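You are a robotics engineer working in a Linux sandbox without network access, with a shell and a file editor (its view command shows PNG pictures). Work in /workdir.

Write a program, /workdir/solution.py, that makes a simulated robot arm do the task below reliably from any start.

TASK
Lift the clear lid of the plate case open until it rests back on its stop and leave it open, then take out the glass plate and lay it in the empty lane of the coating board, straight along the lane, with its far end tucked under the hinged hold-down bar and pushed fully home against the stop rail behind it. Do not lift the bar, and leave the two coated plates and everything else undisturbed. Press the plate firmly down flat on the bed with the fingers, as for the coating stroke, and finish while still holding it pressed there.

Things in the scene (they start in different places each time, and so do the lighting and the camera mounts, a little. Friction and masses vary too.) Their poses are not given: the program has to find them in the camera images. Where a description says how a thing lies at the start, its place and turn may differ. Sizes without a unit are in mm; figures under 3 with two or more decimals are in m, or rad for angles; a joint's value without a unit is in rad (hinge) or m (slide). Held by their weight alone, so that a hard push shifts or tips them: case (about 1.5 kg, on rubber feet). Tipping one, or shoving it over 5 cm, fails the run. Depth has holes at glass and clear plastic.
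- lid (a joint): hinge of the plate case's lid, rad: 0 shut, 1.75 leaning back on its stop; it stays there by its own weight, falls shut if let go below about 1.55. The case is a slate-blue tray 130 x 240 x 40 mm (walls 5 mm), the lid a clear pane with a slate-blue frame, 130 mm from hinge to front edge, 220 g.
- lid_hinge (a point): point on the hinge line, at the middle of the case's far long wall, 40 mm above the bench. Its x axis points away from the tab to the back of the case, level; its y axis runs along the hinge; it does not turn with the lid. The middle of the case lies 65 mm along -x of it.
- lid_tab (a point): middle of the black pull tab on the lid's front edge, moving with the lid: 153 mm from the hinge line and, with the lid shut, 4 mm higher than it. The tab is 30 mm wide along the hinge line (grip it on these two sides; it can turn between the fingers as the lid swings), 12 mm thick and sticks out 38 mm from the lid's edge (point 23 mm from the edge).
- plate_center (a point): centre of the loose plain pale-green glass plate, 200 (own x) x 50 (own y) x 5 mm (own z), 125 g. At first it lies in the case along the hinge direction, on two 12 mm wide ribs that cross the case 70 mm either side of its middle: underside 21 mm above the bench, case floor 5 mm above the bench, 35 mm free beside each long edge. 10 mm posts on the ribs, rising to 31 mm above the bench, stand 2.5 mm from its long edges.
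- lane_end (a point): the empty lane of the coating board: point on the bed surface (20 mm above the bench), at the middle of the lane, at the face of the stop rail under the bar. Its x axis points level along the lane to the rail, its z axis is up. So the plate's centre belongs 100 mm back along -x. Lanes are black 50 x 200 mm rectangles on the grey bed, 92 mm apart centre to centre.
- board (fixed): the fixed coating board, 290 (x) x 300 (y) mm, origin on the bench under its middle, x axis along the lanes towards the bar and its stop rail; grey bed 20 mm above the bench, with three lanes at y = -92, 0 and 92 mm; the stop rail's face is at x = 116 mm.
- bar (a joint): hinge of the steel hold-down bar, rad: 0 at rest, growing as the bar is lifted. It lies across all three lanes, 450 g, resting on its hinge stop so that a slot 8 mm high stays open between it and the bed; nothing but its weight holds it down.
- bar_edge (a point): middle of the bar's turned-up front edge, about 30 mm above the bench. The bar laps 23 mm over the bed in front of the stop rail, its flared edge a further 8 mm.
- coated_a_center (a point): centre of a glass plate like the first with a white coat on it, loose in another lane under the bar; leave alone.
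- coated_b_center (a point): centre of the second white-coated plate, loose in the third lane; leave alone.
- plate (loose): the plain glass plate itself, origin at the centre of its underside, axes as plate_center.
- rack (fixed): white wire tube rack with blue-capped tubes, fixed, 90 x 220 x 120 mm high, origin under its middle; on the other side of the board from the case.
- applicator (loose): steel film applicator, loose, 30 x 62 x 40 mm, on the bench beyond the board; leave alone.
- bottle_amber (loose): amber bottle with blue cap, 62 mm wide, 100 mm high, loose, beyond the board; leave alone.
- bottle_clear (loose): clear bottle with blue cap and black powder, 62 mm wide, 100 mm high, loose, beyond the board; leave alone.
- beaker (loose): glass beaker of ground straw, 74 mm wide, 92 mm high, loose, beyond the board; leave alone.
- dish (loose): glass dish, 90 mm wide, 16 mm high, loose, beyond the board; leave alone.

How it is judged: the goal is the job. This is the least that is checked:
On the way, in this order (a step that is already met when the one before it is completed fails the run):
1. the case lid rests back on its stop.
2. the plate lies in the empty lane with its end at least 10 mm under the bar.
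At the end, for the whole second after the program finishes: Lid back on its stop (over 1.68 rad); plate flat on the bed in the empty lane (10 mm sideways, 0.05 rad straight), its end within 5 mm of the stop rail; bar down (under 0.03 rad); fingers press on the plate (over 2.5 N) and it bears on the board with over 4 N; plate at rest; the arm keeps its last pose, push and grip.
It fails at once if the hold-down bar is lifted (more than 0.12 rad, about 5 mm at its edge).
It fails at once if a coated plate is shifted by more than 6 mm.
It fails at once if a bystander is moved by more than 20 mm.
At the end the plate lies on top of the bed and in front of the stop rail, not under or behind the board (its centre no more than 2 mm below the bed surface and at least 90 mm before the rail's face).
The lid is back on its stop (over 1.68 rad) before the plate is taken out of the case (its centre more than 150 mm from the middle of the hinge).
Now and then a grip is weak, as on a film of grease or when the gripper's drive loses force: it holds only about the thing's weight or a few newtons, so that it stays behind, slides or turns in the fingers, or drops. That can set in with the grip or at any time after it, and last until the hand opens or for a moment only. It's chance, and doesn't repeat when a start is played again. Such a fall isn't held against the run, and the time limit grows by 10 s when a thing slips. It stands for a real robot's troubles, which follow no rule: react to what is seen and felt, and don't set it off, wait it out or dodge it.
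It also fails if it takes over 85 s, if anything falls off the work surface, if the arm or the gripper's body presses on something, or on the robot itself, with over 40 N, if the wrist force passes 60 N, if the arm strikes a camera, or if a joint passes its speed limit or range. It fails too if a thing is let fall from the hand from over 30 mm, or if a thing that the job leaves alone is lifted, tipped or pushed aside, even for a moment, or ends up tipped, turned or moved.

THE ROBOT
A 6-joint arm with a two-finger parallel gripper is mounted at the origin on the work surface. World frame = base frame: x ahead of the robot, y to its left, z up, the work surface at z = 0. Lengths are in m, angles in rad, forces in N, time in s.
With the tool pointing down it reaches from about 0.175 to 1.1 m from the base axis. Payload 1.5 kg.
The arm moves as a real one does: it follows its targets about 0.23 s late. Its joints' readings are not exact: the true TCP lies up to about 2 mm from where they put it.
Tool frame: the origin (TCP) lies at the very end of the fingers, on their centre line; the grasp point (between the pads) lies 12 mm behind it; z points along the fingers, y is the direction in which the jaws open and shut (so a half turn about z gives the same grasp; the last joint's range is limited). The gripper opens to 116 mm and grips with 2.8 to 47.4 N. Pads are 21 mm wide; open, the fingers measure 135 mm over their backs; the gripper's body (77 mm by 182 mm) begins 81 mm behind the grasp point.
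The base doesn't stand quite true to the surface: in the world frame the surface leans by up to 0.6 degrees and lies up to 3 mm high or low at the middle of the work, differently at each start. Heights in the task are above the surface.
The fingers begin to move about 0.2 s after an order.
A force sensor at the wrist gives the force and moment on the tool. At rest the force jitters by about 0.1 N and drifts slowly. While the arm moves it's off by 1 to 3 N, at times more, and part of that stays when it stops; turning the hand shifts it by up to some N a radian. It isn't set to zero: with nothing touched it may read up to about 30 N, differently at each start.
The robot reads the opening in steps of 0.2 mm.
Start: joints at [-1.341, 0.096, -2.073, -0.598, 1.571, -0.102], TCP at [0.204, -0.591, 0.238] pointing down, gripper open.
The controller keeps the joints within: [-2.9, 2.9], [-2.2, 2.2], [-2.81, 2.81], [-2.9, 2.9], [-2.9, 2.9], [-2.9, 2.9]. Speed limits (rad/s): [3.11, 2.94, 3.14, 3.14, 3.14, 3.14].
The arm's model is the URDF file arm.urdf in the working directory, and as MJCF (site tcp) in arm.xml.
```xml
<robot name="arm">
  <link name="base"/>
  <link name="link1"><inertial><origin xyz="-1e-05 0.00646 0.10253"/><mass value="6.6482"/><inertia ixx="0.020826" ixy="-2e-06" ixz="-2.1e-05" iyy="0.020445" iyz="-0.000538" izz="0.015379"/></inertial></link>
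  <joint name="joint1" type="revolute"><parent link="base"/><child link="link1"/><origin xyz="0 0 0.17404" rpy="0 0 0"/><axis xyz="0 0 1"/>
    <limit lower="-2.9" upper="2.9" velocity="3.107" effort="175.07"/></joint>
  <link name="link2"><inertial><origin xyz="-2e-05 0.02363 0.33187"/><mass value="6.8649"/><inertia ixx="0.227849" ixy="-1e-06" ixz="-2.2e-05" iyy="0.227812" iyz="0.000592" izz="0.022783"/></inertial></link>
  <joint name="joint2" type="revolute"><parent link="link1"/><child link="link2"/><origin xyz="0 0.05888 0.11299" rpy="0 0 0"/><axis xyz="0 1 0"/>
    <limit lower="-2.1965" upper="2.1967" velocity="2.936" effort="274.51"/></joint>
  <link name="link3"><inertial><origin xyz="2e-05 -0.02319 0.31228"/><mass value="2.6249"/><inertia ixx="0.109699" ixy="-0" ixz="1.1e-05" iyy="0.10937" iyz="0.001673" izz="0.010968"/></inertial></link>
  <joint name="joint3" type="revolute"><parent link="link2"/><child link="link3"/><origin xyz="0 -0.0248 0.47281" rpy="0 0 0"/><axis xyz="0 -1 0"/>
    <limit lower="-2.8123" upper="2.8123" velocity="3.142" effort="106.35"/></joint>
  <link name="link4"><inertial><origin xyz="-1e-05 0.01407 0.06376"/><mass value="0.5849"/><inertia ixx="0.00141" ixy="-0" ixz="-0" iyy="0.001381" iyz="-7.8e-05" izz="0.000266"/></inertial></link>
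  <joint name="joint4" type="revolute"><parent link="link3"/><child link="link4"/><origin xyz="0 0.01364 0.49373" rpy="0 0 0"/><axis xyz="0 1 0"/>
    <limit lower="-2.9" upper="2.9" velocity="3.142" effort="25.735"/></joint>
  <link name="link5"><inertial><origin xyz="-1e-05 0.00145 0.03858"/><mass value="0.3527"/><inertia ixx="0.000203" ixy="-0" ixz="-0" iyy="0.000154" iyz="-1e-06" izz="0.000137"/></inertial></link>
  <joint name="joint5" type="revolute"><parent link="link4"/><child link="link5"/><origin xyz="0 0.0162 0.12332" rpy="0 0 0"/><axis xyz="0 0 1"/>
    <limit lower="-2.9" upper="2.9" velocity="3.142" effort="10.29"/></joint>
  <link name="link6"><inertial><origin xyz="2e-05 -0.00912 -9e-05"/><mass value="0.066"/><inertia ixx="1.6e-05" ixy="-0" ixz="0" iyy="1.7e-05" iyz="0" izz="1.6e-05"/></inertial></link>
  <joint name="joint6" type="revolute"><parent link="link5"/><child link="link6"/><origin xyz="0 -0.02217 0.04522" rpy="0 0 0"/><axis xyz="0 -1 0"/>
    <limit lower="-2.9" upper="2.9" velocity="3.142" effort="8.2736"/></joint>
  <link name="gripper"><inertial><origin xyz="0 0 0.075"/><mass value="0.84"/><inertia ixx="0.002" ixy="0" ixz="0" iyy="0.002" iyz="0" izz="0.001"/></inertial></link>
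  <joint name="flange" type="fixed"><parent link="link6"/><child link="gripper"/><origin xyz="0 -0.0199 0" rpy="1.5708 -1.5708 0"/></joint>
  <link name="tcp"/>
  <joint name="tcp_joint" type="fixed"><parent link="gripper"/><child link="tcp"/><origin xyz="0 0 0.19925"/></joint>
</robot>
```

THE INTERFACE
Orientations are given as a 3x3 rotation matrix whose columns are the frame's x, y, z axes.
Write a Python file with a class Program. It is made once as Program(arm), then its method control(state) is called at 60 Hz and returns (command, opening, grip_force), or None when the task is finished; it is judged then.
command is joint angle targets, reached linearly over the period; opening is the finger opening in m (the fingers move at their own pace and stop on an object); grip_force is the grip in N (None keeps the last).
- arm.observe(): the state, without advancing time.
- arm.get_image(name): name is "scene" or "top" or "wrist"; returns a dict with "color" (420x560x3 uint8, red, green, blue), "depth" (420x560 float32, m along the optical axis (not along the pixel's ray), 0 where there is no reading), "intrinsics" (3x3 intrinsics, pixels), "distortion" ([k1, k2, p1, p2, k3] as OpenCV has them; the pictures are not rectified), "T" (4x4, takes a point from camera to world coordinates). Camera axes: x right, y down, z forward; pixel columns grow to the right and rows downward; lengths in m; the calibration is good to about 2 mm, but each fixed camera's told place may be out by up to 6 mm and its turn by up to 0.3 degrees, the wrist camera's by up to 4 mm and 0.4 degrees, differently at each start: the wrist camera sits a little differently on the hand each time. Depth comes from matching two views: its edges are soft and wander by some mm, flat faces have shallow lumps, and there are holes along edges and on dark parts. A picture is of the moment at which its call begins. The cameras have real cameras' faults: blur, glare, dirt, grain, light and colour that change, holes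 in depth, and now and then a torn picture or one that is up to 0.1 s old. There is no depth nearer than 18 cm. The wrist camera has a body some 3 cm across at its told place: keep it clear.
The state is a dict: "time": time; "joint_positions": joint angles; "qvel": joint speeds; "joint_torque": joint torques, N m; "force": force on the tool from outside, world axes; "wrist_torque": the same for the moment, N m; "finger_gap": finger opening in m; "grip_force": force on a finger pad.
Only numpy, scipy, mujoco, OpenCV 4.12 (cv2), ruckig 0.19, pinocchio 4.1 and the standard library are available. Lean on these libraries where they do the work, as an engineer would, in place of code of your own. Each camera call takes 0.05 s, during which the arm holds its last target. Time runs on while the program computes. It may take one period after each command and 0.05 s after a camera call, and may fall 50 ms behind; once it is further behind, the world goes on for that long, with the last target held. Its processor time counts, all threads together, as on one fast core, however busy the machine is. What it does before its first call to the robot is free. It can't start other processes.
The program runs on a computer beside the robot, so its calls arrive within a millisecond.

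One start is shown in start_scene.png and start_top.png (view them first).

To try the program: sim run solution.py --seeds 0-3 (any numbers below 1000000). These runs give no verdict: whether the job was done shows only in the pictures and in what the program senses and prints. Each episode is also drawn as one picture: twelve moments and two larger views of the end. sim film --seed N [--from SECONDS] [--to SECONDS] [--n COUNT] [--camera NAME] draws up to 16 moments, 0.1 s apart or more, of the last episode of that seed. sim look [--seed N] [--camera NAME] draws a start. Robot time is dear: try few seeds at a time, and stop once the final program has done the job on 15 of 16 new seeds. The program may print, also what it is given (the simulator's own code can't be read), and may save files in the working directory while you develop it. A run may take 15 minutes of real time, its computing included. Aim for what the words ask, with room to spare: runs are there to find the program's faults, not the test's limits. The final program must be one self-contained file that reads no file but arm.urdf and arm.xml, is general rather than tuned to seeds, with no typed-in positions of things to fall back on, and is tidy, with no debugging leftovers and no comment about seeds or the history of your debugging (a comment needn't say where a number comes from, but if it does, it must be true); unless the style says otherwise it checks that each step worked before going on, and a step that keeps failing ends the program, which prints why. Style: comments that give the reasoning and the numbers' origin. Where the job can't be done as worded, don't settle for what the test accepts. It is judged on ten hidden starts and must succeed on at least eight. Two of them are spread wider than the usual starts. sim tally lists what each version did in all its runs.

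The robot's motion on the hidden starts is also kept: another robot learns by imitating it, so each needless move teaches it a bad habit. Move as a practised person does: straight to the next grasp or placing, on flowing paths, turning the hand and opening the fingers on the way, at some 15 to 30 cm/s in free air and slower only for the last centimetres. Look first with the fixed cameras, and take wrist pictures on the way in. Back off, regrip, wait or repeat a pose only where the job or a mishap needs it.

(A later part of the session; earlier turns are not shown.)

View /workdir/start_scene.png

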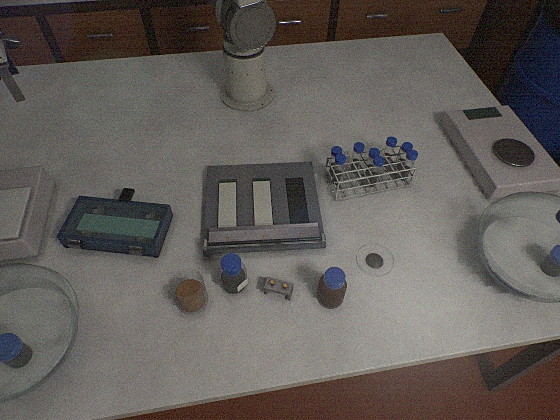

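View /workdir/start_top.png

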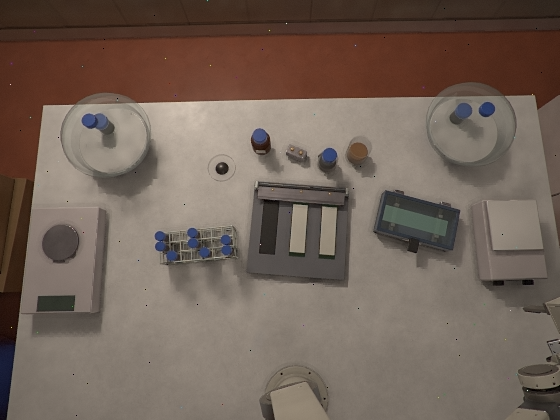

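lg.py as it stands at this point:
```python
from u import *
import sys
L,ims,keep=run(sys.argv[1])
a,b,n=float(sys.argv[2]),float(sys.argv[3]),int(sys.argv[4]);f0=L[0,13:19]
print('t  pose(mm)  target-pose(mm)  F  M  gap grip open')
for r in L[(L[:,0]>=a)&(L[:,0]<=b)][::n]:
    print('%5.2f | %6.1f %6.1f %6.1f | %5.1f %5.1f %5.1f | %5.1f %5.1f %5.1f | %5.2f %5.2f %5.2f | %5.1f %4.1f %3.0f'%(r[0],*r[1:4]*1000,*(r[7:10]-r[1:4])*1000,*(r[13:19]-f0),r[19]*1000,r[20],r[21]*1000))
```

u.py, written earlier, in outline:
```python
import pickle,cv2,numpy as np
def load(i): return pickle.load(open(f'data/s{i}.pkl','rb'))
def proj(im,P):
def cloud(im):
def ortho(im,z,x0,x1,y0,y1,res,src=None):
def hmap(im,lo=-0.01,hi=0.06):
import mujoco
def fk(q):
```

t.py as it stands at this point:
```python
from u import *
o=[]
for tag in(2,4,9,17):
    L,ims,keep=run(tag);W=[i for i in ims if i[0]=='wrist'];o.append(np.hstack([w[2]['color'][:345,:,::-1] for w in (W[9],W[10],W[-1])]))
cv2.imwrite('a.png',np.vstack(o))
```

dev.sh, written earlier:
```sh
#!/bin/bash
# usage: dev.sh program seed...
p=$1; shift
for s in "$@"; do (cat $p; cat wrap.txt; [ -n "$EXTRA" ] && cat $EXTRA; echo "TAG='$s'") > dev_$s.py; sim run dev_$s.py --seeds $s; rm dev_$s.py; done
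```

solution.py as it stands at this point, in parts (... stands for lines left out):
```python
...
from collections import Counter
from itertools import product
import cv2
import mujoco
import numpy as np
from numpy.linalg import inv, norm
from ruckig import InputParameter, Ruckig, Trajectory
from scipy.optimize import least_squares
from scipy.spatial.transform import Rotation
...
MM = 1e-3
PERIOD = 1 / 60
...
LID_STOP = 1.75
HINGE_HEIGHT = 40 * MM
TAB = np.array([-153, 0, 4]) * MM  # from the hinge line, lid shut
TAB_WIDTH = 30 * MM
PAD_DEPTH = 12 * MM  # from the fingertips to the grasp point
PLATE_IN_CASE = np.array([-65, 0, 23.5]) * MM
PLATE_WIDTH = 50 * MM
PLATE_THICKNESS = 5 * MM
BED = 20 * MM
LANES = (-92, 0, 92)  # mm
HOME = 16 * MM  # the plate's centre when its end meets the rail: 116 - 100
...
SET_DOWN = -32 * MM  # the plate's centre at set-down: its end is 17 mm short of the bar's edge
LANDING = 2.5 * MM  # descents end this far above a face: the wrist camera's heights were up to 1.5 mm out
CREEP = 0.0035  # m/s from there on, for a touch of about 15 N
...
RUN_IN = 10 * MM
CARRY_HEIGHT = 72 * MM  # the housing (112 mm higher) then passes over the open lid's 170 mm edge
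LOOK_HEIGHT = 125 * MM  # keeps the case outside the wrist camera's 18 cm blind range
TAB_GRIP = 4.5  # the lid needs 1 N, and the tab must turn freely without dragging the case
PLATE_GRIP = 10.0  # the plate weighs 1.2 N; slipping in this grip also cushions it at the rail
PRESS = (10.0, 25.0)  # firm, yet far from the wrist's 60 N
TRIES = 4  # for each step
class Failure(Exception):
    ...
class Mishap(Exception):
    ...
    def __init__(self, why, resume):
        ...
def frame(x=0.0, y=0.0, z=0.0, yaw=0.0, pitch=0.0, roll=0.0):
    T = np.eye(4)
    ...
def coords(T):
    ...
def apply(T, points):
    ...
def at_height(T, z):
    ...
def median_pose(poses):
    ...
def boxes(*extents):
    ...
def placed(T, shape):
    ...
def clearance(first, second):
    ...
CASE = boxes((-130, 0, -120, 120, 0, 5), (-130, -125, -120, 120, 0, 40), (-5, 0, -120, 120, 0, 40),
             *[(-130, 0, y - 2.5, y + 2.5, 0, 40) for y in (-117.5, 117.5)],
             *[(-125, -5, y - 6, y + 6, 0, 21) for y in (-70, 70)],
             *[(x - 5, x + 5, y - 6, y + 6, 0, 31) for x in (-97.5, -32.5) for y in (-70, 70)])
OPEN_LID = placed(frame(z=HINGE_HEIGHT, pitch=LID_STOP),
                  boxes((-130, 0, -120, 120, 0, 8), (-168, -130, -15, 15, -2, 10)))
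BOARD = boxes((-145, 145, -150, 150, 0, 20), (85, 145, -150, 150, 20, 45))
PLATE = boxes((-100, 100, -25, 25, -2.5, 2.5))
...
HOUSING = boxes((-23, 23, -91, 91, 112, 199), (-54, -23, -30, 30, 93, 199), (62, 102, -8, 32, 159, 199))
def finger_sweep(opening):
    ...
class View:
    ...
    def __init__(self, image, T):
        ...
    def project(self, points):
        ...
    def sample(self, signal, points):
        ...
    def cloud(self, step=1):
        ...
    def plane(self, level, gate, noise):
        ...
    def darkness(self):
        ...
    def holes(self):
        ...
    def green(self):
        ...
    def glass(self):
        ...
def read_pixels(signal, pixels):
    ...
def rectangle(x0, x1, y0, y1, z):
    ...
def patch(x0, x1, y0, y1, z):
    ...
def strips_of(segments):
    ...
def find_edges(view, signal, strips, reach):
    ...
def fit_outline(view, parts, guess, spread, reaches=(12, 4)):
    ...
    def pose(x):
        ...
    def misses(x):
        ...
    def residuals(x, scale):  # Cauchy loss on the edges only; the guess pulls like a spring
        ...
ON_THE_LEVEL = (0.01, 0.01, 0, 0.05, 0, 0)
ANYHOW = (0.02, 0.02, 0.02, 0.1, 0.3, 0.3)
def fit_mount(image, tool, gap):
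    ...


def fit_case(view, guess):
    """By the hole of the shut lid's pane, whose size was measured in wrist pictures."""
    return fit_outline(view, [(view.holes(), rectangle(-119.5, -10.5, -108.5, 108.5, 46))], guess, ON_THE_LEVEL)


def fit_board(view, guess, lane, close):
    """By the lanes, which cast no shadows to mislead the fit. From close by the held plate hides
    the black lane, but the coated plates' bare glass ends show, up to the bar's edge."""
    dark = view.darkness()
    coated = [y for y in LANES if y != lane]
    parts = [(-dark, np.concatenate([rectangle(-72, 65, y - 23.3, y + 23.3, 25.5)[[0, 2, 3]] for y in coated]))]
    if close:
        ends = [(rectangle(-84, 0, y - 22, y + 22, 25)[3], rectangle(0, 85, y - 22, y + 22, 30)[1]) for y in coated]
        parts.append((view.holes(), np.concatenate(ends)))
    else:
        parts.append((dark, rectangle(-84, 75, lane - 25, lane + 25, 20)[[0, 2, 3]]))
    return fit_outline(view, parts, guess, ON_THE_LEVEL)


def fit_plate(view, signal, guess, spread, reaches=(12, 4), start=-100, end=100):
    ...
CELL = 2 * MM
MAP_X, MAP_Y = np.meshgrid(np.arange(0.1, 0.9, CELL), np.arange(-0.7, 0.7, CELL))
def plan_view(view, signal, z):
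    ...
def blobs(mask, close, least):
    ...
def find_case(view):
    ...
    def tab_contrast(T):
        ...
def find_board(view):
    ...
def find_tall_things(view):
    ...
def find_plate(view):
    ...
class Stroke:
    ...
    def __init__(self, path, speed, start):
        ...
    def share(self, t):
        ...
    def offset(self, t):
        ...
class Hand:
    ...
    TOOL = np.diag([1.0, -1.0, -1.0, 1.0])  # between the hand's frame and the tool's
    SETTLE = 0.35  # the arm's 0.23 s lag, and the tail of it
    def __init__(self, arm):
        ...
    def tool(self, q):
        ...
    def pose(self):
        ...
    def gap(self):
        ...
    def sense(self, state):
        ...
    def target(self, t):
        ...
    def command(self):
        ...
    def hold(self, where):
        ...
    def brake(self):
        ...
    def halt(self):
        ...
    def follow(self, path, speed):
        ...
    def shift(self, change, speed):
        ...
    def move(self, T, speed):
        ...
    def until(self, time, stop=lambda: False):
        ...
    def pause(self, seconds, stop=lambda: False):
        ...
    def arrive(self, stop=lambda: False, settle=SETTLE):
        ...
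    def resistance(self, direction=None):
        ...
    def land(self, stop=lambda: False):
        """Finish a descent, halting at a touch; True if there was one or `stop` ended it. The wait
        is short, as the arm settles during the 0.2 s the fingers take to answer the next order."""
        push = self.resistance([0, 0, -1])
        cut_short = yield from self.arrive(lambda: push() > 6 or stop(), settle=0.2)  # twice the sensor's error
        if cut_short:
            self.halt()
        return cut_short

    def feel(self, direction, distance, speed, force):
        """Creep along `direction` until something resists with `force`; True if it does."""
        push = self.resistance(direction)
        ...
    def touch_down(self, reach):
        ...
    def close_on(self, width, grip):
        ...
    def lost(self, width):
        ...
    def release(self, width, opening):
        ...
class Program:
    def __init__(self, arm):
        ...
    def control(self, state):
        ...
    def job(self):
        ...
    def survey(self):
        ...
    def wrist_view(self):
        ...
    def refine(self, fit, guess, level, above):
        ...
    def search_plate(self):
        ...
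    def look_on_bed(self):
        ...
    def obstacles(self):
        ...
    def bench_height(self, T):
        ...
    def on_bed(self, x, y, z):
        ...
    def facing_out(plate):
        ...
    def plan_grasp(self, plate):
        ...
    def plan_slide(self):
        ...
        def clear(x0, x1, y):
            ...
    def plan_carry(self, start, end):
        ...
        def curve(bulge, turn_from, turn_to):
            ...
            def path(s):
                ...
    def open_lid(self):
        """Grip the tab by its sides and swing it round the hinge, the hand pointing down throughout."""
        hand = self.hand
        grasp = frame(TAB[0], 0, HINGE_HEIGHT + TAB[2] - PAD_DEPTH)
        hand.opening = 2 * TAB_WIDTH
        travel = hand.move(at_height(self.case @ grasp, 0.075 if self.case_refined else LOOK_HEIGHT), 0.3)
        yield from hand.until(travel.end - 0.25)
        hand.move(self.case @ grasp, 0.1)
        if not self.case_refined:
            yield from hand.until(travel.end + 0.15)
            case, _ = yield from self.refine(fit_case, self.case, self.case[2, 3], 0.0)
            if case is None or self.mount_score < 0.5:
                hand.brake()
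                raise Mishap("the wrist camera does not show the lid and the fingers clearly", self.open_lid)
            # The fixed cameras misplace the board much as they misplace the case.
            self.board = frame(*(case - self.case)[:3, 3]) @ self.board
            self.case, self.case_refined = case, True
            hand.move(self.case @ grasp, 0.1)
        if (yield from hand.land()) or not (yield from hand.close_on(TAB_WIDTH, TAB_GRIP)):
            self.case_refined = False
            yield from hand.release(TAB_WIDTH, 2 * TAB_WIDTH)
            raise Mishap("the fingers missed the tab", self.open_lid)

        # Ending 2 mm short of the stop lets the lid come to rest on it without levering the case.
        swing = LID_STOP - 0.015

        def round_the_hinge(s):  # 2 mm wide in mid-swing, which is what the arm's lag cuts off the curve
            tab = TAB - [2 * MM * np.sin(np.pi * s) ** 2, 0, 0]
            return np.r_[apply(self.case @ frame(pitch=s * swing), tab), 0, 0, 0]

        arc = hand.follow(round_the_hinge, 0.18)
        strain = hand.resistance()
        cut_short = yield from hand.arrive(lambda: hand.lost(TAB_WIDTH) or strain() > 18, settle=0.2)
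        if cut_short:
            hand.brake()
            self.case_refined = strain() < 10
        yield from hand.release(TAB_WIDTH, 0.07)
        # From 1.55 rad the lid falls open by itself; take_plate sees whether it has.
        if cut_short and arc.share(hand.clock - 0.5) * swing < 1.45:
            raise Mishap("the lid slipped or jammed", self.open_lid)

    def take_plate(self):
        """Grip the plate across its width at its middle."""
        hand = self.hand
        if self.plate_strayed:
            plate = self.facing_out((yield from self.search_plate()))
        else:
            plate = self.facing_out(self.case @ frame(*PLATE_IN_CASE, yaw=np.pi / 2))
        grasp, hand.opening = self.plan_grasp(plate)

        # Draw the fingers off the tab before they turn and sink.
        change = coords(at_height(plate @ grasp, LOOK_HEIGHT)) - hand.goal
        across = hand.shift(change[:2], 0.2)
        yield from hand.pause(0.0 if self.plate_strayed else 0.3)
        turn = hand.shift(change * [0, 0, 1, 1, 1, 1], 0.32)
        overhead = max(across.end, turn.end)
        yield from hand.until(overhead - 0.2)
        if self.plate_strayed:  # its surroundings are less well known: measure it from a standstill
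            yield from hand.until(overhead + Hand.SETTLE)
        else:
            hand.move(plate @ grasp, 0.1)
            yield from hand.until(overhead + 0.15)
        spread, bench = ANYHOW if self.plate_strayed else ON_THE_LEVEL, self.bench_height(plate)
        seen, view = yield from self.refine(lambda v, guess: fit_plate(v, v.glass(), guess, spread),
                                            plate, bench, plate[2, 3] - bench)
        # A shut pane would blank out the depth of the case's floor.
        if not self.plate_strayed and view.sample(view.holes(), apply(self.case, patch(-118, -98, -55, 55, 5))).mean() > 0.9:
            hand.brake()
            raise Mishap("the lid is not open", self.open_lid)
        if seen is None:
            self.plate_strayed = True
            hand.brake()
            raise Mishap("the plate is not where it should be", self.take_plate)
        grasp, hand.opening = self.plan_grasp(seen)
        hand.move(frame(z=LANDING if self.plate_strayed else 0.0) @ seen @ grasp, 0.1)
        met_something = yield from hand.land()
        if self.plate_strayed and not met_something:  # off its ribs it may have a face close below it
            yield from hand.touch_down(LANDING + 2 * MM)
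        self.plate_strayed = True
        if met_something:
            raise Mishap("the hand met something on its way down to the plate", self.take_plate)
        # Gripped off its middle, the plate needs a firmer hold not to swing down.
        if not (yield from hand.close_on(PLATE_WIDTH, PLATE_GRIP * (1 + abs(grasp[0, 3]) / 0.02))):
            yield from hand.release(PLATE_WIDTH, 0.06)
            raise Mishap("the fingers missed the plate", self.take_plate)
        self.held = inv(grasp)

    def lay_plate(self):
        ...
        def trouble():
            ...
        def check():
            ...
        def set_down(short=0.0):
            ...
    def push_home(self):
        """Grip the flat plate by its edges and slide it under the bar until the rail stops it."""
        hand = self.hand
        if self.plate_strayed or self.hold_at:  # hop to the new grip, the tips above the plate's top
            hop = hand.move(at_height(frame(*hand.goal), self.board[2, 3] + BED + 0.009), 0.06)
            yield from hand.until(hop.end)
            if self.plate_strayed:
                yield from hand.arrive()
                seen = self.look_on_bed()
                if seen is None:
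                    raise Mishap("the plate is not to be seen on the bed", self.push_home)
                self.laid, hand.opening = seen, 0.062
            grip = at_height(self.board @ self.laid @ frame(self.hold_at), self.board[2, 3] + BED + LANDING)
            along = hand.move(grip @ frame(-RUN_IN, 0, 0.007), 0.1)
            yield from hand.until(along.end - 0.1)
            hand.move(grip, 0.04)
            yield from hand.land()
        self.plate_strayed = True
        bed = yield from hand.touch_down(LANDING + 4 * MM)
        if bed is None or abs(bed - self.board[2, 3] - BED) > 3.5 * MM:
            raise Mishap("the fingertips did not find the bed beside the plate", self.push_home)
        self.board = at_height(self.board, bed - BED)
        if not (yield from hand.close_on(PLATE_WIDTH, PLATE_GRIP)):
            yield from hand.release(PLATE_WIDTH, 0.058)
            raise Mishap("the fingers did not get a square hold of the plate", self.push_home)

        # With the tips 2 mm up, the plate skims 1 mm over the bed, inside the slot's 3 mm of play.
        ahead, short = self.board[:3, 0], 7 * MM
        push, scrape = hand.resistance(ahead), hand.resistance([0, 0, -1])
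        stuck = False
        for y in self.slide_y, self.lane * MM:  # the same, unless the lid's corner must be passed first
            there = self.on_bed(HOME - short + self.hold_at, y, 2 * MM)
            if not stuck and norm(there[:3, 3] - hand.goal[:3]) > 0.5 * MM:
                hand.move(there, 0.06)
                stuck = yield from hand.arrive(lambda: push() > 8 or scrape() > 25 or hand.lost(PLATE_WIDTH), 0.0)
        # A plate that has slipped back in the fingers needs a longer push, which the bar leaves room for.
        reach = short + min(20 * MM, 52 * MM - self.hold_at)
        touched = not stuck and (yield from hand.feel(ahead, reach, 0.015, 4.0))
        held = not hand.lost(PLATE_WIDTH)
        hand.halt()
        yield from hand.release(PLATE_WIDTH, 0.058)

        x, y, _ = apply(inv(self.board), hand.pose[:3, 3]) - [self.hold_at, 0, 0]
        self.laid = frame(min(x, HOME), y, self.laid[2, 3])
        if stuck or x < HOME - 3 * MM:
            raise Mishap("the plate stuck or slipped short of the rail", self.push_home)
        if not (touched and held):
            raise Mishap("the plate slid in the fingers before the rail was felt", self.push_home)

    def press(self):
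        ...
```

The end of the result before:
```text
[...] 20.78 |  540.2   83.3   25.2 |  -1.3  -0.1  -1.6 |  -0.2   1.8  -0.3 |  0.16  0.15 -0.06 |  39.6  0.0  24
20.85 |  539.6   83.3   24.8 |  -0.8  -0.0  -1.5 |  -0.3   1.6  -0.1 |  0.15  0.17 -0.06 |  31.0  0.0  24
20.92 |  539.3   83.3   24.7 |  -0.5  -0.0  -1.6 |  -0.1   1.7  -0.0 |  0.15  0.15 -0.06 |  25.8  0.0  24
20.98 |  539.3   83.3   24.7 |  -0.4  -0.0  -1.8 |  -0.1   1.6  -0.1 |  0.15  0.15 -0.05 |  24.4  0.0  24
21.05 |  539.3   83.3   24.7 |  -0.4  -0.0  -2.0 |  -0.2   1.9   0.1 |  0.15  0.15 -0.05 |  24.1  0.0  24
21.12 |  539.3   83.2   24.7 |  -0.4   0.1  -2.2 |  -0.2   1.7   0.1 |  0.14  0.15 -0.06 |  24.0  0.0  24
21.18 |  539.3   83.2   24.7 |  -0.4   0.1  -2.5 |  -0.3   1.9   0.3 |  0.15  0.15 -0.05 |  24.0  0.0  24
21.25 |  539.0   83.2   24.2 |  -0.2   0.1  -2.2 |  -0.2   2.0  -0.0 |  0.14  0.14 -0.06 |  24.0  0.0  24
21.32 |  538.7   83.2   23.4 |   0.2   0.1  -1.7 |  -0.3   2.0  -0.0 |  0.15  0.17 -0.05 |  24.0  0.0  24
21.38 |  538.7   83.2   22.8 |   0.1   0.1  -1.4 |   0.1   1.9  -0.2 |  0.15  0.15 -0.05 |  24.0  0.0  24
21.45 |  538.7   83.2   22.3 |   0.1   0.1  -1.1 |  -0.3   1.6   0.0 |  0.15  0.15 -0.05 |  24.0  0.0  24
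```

```bash
cd /workdir; cat > inj.txt <<'E'
_P2=Program
class Program(_P2):
    _t0=None;_done=False
    def control(s,st):
        out=super().control(st)
        if out is None or s._done: return out
        h=s.hand; kind,when=FAULT
        if kind=='lid': go=abs(h.gap-.03)<.002 and h.pose[2,3]>when
        else: go=s.held is not None and abs(h.gap-.05)<.002 and h.pose[2,3]>.06 and len(h.strokes) and h.strokes[-1].length>.12 and h.strokes[-1].share(h.clock)>when
        if s._t0 is None and go: s._t0=st['time']; print('%.2f INJECT'%s._t0)
        if s._t0 is not None:
            if st['time']-s._t0<(.3 if kind=='lid' else .15): return out[0],h.gap+.006,out[2]
            s._done=True
        return out
E
inj(){ (cat inj.txt; echo "FAULT=$2") > x_$1.txt; EXTRA=x_$1.txt ./dev.sh solution.py $1 > out_$1.txt; rm x_$1.txt; }
inj 7 "('lid',.09)" & inj 8 "('plate',.45)" & wait; cat out_7.txt out_8.txt | sed 's/np.float64//g; s/  */ /g'
```

```text
seed 7: stopped at 10.43 s: the force at the wrist passed 60 N (10.43 s, 0.17 s of it while the program computed)
 peaks (forces smoothed over 0.04 s; joint_speed as a share of its limit): {'wrist_N': 70.8, 'joint_speed': 0.49}
 printed:
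 4.33 refine [ 1. 1.5 -4.1 11. 0. 0. ] [((1.0), (-4.2)), ((1.0), (-4.1)), ((1.0), (-4.1))] z=102
 6.47 INJECT
 grasp [ 0. -0.8 -5.9 0. 0. -130.9] 0.07 plate [ 407. 328. 19. 1517. 0. 0.]
 9.90 refine [-9.5 1.6 -0. 3.8 0. 0. ] [((0.62), (19.3)), ((0.64), (19.4)), ((0.57), (19.4))] z=108
 grasp [ 0. -0.8 -5.9 0. 0. -130.9] 0.07 plate [ 405. 319. 19. 1520. 0. 0.]
 At 10.4 s: the hand met something on its way down to the plate; trying again
seed 7 drawn, picture: /workdir/pics/film_52_7.png
1 run
seed 8: ran (27.2 s, 0.15 s of it while the program computed)
 peaks (forces smoothed over 0.04 s; joint_speed as a share of its limit): {'wrist_N': 21.04, 'joint_speed': 0.5}
 printed:
 2.52 refine [-3.7 5.1 -1.1 8.3 0. 0. ] [((1.0), (-1.3)), ((1.0), (-1.2)), ((1.0), (-1.1))] z=102
 grasp [ 0. 0.8 -5.9 0. 0. 130.9] 0.07 plate [ 514. -289. 22. -1662. 0. 0.]
 8.48 refine [ 6. -2.3 -0.3 -5.4 0. 0. ] [((1.0), (22.0)), ((1.0), (22.1)), ((1.0), (22.1))] z=108
 grasp [ 0. 0.6 -6. 0. 0. 104.7] 0.07 plate [ 511. -295. 22. -1668. 0. 0.]
 11.28 INJECT
 At 11.8 s: the plate slipped out of the fingers; trying again
 grasp [ 0. 0. -4.6 0. 0. 0. ] 0.07 plate [ 425. -109. 26. -42. -57. 8.]
 14.48 refine [ -0.2 0.9 1.6 5.9 -24.9 -2.9] [((0.98), (27.5)), ((1.0), (27.2)), ((0.98), (27.2))] z=125
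 grasp [ 0. 0. -6. 0. 0. 0.] 0.07 plate [ 424. -108. 27. -36. -82. 5.]
 19.47 refine [-1.1 -0.8 1.1 6.5 0. 0. ] [((0.91), (-0.0)), ((0.93), (-0.0)), ((0.97), (0.0))] z=63
 20.52 laid; held [-0.1 0.2 6. 0.5 0. -0. ]
 bed error 1.8
 23.83 home: hand-hold_at [17.8 0.1 0.9]
 on bed [16. 0.2 -0.5]
 Done at 25.8 s: plate home, pressed with 12 N
 press height [17.3 0.3 4.9] mount score 1.0
seed 8 drawn, picture: /workdir/pics/film_53_8.png
1 run
```

View /workdir/pics/film_53_8.png

```bash
cd /workdir; python3 lg.py 7 6.3 8 8; cat > t.py <<'E'
from u import *
import solution as S
from numpy.linalg import inv
o=[]
for tag,k in((7,6),(2,6),(5,6),(9,6)):
    L,ims,keep=run(tag);W=[i for i in ims if i[0]=='wrist'];im=W[k][2];v=S.View(im,inv(keep['bench'])@im['T']@keep['mount'])
    P=S.apply(keep['case'],S.patch(-118,-98,-55,55,5));print(tag,v.sample(v.holes(),P).mean())
    c=im['color'][...,::-1].copy();h=hmap(im)
    for p in v.project(P).reshape(-1,2): cv2.circle(h,tuple(p.astype(int).tolist()),1,(255,255,255))
    o.append(np.vstack([c[:345],h[:345]]))
cv2.imwrite('a.png',np.hstack(o))
E
python3 t.py
```

View /workdir/a.png

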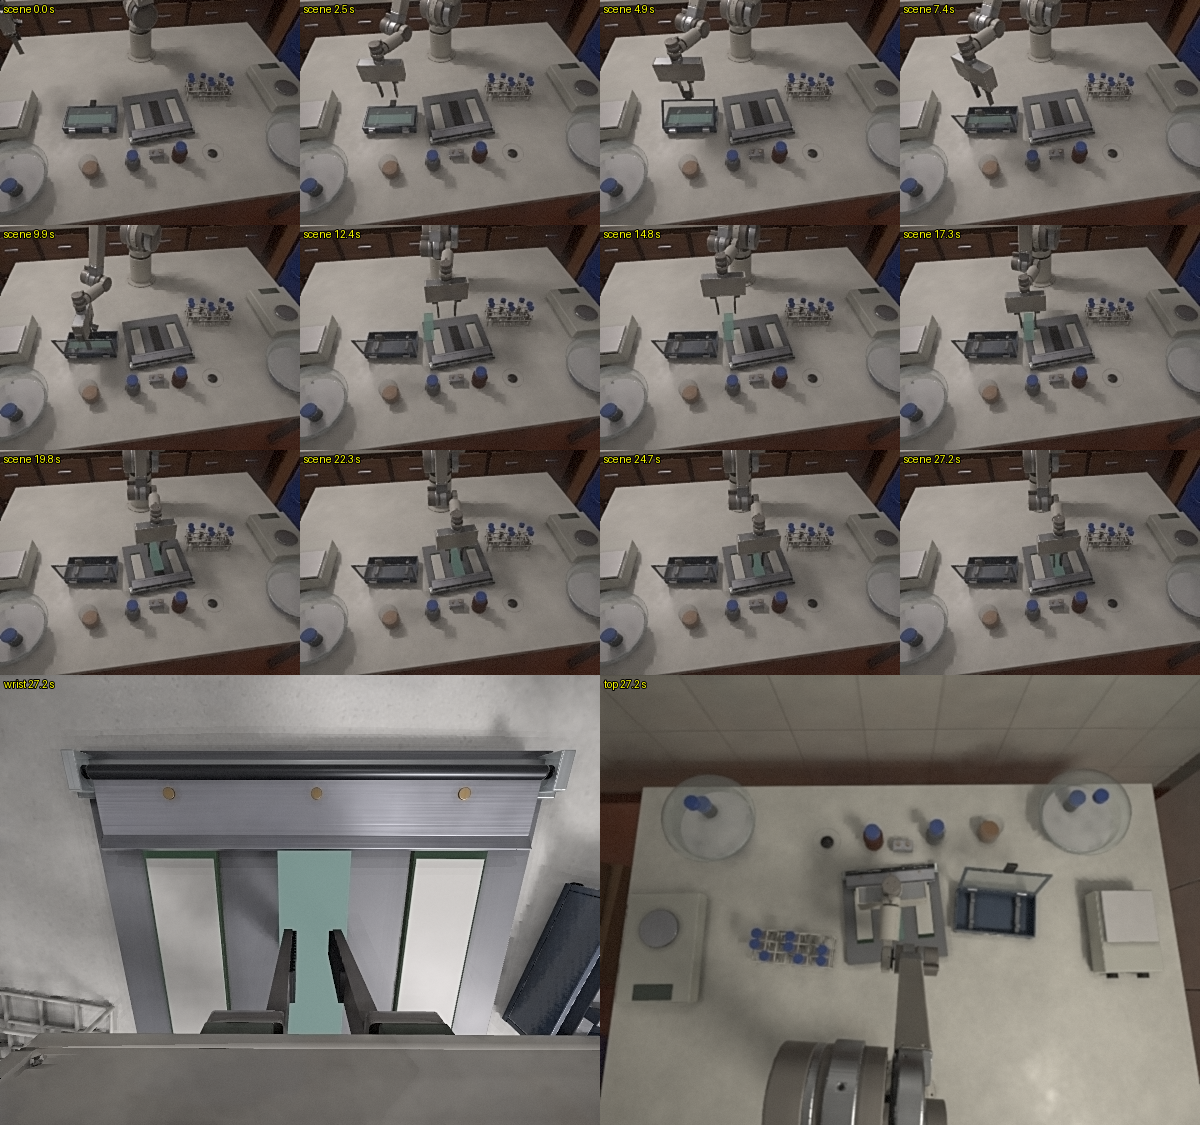

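```text
t  pose(mm)  target-pose(mm)  F  M  gap grip open
 6.30 |  320.8  331.3   65.3 |  20.8   0.7  40.8 |  -2.0   4.5  -1.6 |  0.79 -0.23  0.00 |  30.0  4.5  10
 6.43 |  328.2  330.9   85.7 |  27.4   0.3  40.0 |  -4.3   3.7  -0.2 |  0.50  0.57  0.02 |  30.0  4.5  10
 6.57 |  339.3  330.4  105.4 |  33.3  -0.0  37.3 |  -6.9   2.2   1.0 |  0.23  0.92  0.02 |  30.0  4.5  10
 6.70 |  354.3  329.8  123.7 |  38.1  -0.5  32.9 |  -3.6   1.1  -0.0 |  0.07  0.09  0.01 |  31.5  0.0  10
 6.83 |  372.9  329.5  140.2 |  41.1  -1.4  26.9 |  -2.7   0.7  -0.4 |  0.05  0.06  0.01 |  35.7  0.0  10
 6.97 |  393.5  328.8  154.2 |  43.6  -1.9  19.7 |  -3.4   1.3   0.7 |  0.05  0.07  0.01 |  38.6  0.0  10
 7.10 |  416.7  328.3  166.8 |  44.1  -2.8  10.2 |  -3.1   1.6   0.9 |  0.04  0.06  0.01 |  30.6  0.0  10
 7.23 |  439.6  327.1  172.8 |  33.1  -2.2   4.5 |  -3.2   1.1   0.9 |  0.04  0.04  0.01 |  14.2  0.0  70
 7.37 |  458.8  326.3  175.3 |  13.9  -1.3   1.9 |  -2.0   1.8   0.1 |  0.06  0.02  0.01 |  10.3  0.0  70
 7.50 |  467.4  325.4  176.1 |   5.3  -0.5   1.1 |  -2.7   1.1  -0.0 |  0.05  0.04  0.00 |  22.3  0.0  70
 7.63 |  470.1  324.9  176.5 |   2.5   0.0   0.7 |  -2.2   1.3  -0.1 |  0.05  0.05  0.00 |  39.4  0.0  70
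 7.77 |  471.4  324.9  177.0 |  -2.5   0.2   0.3 |  -2.5   1.4   0.1 |  0.04  0.04  0.01 |  56.9  0.0  70
 7.90 |  471.4  325.0  177.0 | -18.4   1.0   0.2 |  -2.6   1.5  -0.2 |  0.06  0.05  0.00 |  68.9  0.0  70
7 0.881816
2 0.14668368
5 0.24872449
9 0.019770408
```

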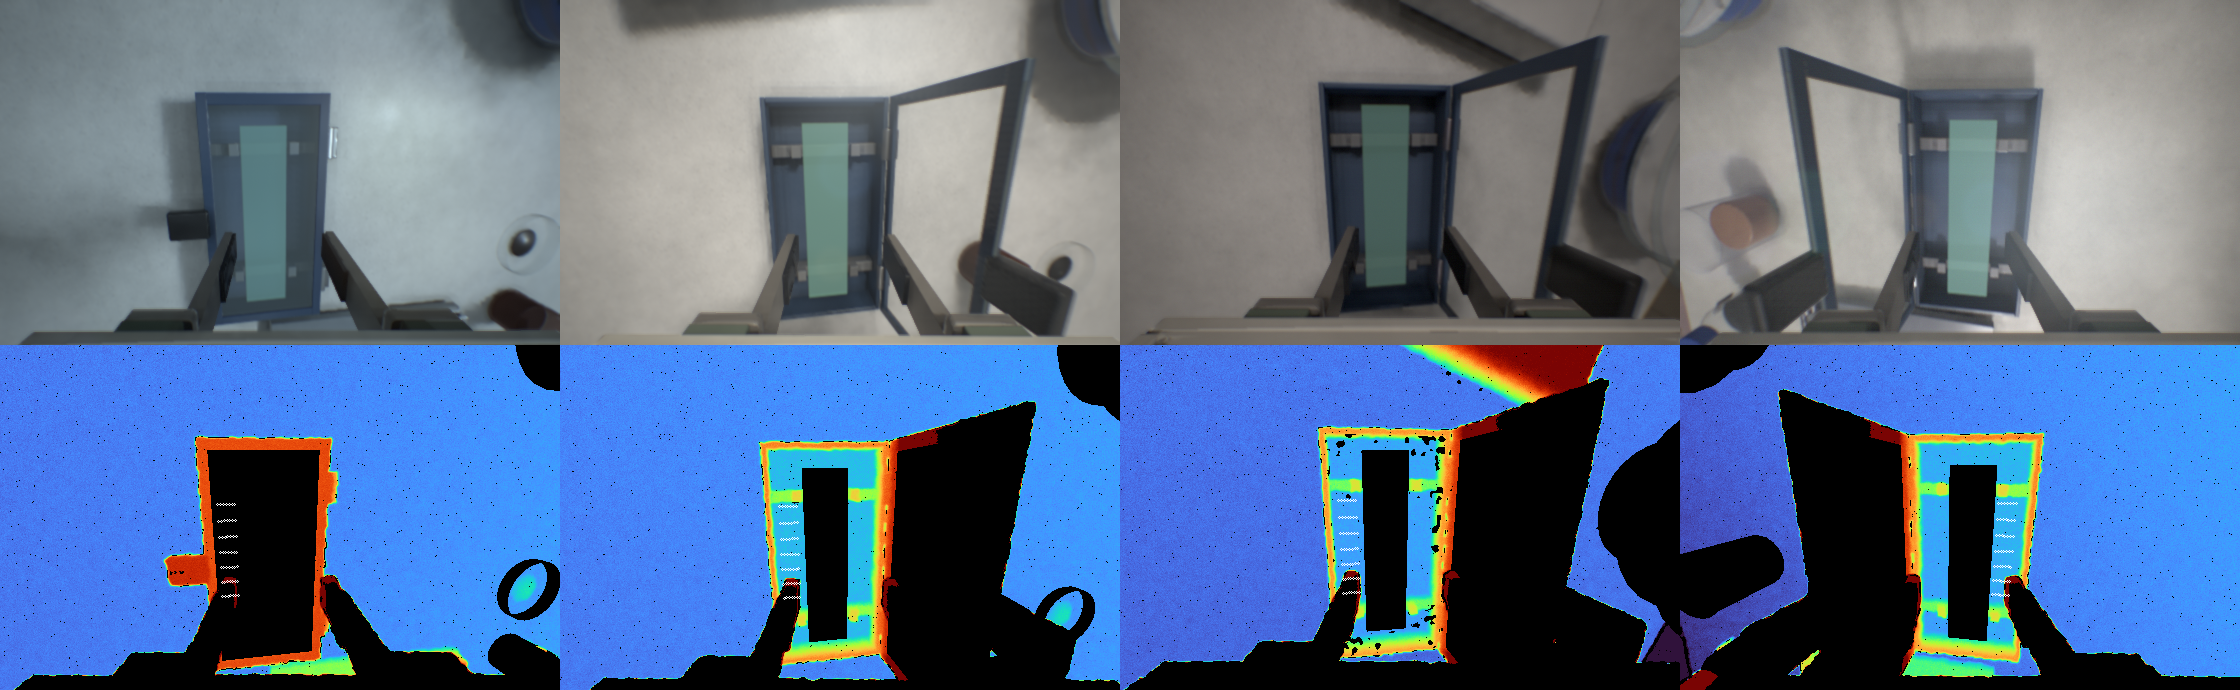

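```bash
cd /workdir; python3 - <<'E'
s=open('solution.py').read()
def rep(a,b,n=1):
    global s
    assert s.count(a)==n,(a,s.count(a)); s=s.replace(a,b)
def between(a,b,new):
    global s
    i=s.index(a);j=s.index(b,i) if b else len(s);s=s[:i]+new+s[j:]
between("        spread, bench = ANYHOW","        if seen is None:\n            self.plate_strayed",'''
        def fit(view, guess):
            if not self.plate_strayed and not sees_into(view, self.case):
                hand.brake()
                raise Mishap("the lid is not open", self.open_lid)
            return fit_plate(view, view.glass(), guess, ANYHOW if self.plate_strayed else ON_THE_LEVEL)

        bench = self.bench_height(plate)
        seen, _ = yield from self.refine(fit, plate, bench, plate[2, 3] - bench)
''')
rep('''def fit_board(view''','''def sees_into(view, case):
    """Whether the case's floor and ribs have depth, which the shut pane would blank out. The lid
    rests only shut or on its stop. An open case gives over a thousand points."""
    p = apply(inv(case), view.cloud(2)) / MM
    return np.sum((abs(p[..., 0] + 65) < 52) & (abs(p[..., 1]) < 105) & (p[..., 2] < 30)) > 100


def fit_board(view''')
rep('''        if cut_short:
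            hand.brake()
            self.case_refined = strain() < 10
        yield from hand.release(TAB_WIDTH, 0.07)
        # From 1.55 rad the lid falls open by itself; take_plate sees whether it has.
        if cut_short and arc.share(hand.clock - 0.5) * swing < 1.45:
''','''        angle = arc.share(hand.clock - 0.35) * swing  # the arm's lag, and the time to notice a slip
        if cut_short:
            hand.brake()
            self.case_refined = strain() < 10  # a hard pull may have shifted the case
        yield from hand.release(TAB_WIDTH, 0.07)
        if cut_short and angle < 1.55:  # beyond that it falls open by itself; take_plate makes sure
''')
open('solution.py','w').write(s)
w=open('inj.txt').read()
w=w.replace("        else: go","        elif kind=='slide': go=s.laid is not None and s.plate_strayed and abs(h.gap-.05)<.001 and len(h.strokes) and h.strokes[-1].length>.03 and h.strokes[-1].share(h.clock)>when\n        else: go")
w=w.replace("            if st['time']-s._t0<(.3 if kind=='lid' else .15): return out[0],h.gap+.006,out[2]","            if st['time']-s._t0<dict(lid=.15,plate=.1,slide=1.6)[kind]: return out[0],dict(lid=.034,plate=.056,slide=.052)[kind],out[2]")
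open('inj.txt','w').write(w)
E
cat > t.py <<'E'
from u import *
import solution as S
from numpy.linalg import inv
for tag,k in((7,4),(2,4),(5,4),(9,4),(6,4)):
    L,ims,keep=run(tag);W=[i for i in ims if i[0]=='wrist'];im=W[k][2];v=S.View(im,inv(keep['bench'])@im['T']@keep['mount'])
    p = S.apply(inv(keep['case']), v.cloud(2))*1e3;print(np.sum((abs(p[..., 0] + 65) < 52) & (abs(p[..., 1]) < 105) & (p[..., 2] < 30)))
E
python3 t.py
cat > inj.sh <<'E'
#!/bin/bash
inj(){ (cat inj.txt; echo "FAULT=('$2',$3)") > x_$1.txt; EXTRA=x_$1.txt ./dev.sh solution.py $1 > out_$1.txt; rm x_$1.txt; }
for a in "$@"; do inj ${a//,/ } & done; wait
for a in "$@"; do grep -v '^1 run\|printed:' out_${a%%,*}.txt | sed 's/np.float64//g; s/(forces smoothed.*limit)//; s/  */ /g'; done
E
chmod +x inj.sh; ./inj.sh 7,lid,.09 11,plate,.02 12,plate,.25 13,slide,.1
```

```text
0
1482
1400
1630
1425
seed 7: ran (26.63 s, 0.17 s of it while the program computed)
 peaks : {'wrist_N': 18.55, 'joint_speed': 0.49}
 4.33 refine [ 1. 1.5 -4.1 11. 0. 0. ] [((1.0), (-4.2)), ((1.0), (-4.1)), ((1.0), (-4.1))] z=102
 6.47 INJECT
 At 7.4 s: the lid slipped or jammed; trying again
 grasp [ 0. -0.8 -5.9 0. 0. -130.9] 0.07 plate [ 407. 328. 19. 1517. 0. 0.]
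 14.38 refine [-8. 2. 0. 5.5 0. 0. ] [((1.0), (19.3)), ((1.0), (19.4)), ((0.98), (19.4))] z=108
 grasp [ 0. -0.6 -6. 0. 0. -104.7] 0.07 plate [ 405. 321. 19. 1522. 0. 0.]
 18.95 refine [-0.1 -0.9 0.4 9.2 0. 0. ] [((0.94), (-3.8)), ((0.94), (-3.7)), ((0.93), (-3.7))] z=64
 20.00 laid; held [ 1.2 0.1 6. 1.6 -0.2 104.7]
 bed error 2.1
 23.27 home: hand-hold_at [17.1 0. 1.1]
 on bed [16. 0.3 -1.4]
 Done at 25.2 s: plate home, pressed with 13 N
 press height [16.5 0.1 4.9] mount score 1.0
seed 7 drawn, picture: /workdir/pics/film_56_7.png
seed 11: ran (13.61 s, 0.28 s of it while the program computed)
 peaks : {'wrist_N': 5.87, 'joint_speed': 0.5}
 2.36 refine [ 1.5 3.9 -3. 5.6 0. 0. ] [((1.0), (-3.1)), ((1.0), (-3.0)), ((1.0), (-3.0))] z=102
 grasp [ 0. 0.8 -5.9 0. 0. 130.9] 0.07 plate [ 476. -402. 20. -1981. 0. 0.]
 8.32 refine [-1.4 -0.5 0.2 -1.5 0. 0. ] [((1.0), (20.6)), ((1.0), (20.6)), ((1.0), (20.7))] z=108
 grasp [ 0. 0.8 -5.9 0. 0. 130.9] 0.07 plate [ 476. -401. 21. -1982. 0. 0.]
 10.51 INJECT
 At 11.0 s: the plate slipped out of the fingers; trying again
 Stopped at 12.1 s: the plate lies where the fingers cannot get round it
seed 11 drawn, picture: /workdir/pics/film_55_11.png
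seed 12: ran (16.15 s, 0.25 s of it while the program computed)
 peaks : {'wrist_N': 10.11, 'joint_speed': 0.5}
 4.54 refine [-3.5 0.7 -0.3 8.2 0. 0. ] [((1.0), (-0.4)), ((1.0), (-0.3)), ((1.0), (-0.3))] z=102
 grasp [ 0. -0.8 -5.9 0. 0. -130.9] 0.07 plate [ 531. 369. 23. 1624. 0. 0.]
 10.51 refine [-7. 1.1 -0.2 3.4 0. 0. ] [((1.0), (22.9)), ((1.0), (22.9)), ((1.0), (23.0))] z=108
 grasp [ 0. -0.8 -5.9 0. 0. -130.9] 0.07 plate [ 530. 362. 23. 1627. 0. 0.]
 12.99 INJECT
 At 13.4 s: the plate slipped out of the fingers; trying again
 Stopped at 14.6 s: the plate lies where the fingers cannot get round it
seed 12 drawn, picture: /workdir/pics/film_54_12.png
seed 13: ran (34.6 s, 0.18 s of it while the program computed)
 peaks : {'wrist_N': 17.1, 'joint_speed': 0.49}
 2.15 refine [0.8 0.2 0.4 8.7 0. 0. ] [((1.0), (0.4)), ((1.0), (0.4)), ((1.0), (0.4))] z=103
 grasp [ 0. 0.8 -5.9 0. 0. 130.9] 0.07 plate [ 462. -406. 24. -1567. 0. 0.]
 8.12 refine [-4.4 -1.2 -0.3 -7.8 0. 0. ] [((1.0), (23.6)), ((1.0), (23.6)), ((1.0), (23.6))] z=108
 grasp [ 0. 0.8 -5.9 0. 0. 130.9] 0.07 plate [ 460. -402. 24. -1575. 0. 0.]
 12.77 refine [-1.1 -1.8 -0.3 9.6 0. 0. ] [((1.0), (0.0)), ((1.0), (0.1)), ((1.0), (0.1))] z=64
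 13.82 laid; held [ 0.9 -0.1 6. 0.2 0. -130.9]
 15.58 INJECT
 At 18.9 s: the plate slid in the fingers before the rail was felt; trying again
 18.87 laid; held [ 0.9 -0.1 6. 0.2 0. -130.9]
 on bed [16. 0.1 2.4]
 At 25.5 s: the plate slid in the fingers before the rail was felt; trying again
 25.53 laid; held [ 0.9 -0.1 6. 0.2 0. -130.9]
 on bed [16. -0.7 0.3]
 bed error -0.0
 31.22 home: hand-hold_at [24. -0.5 1. ]
 on bed [16. -0.4 -0.7]
 Done at 33.1 s: plate home, pressed with 13 N
 press height [23.4 -0.4 4.9] mount score 1.0
seed 13 drawn, picture: /workdir/pics/film_57_13.png
```

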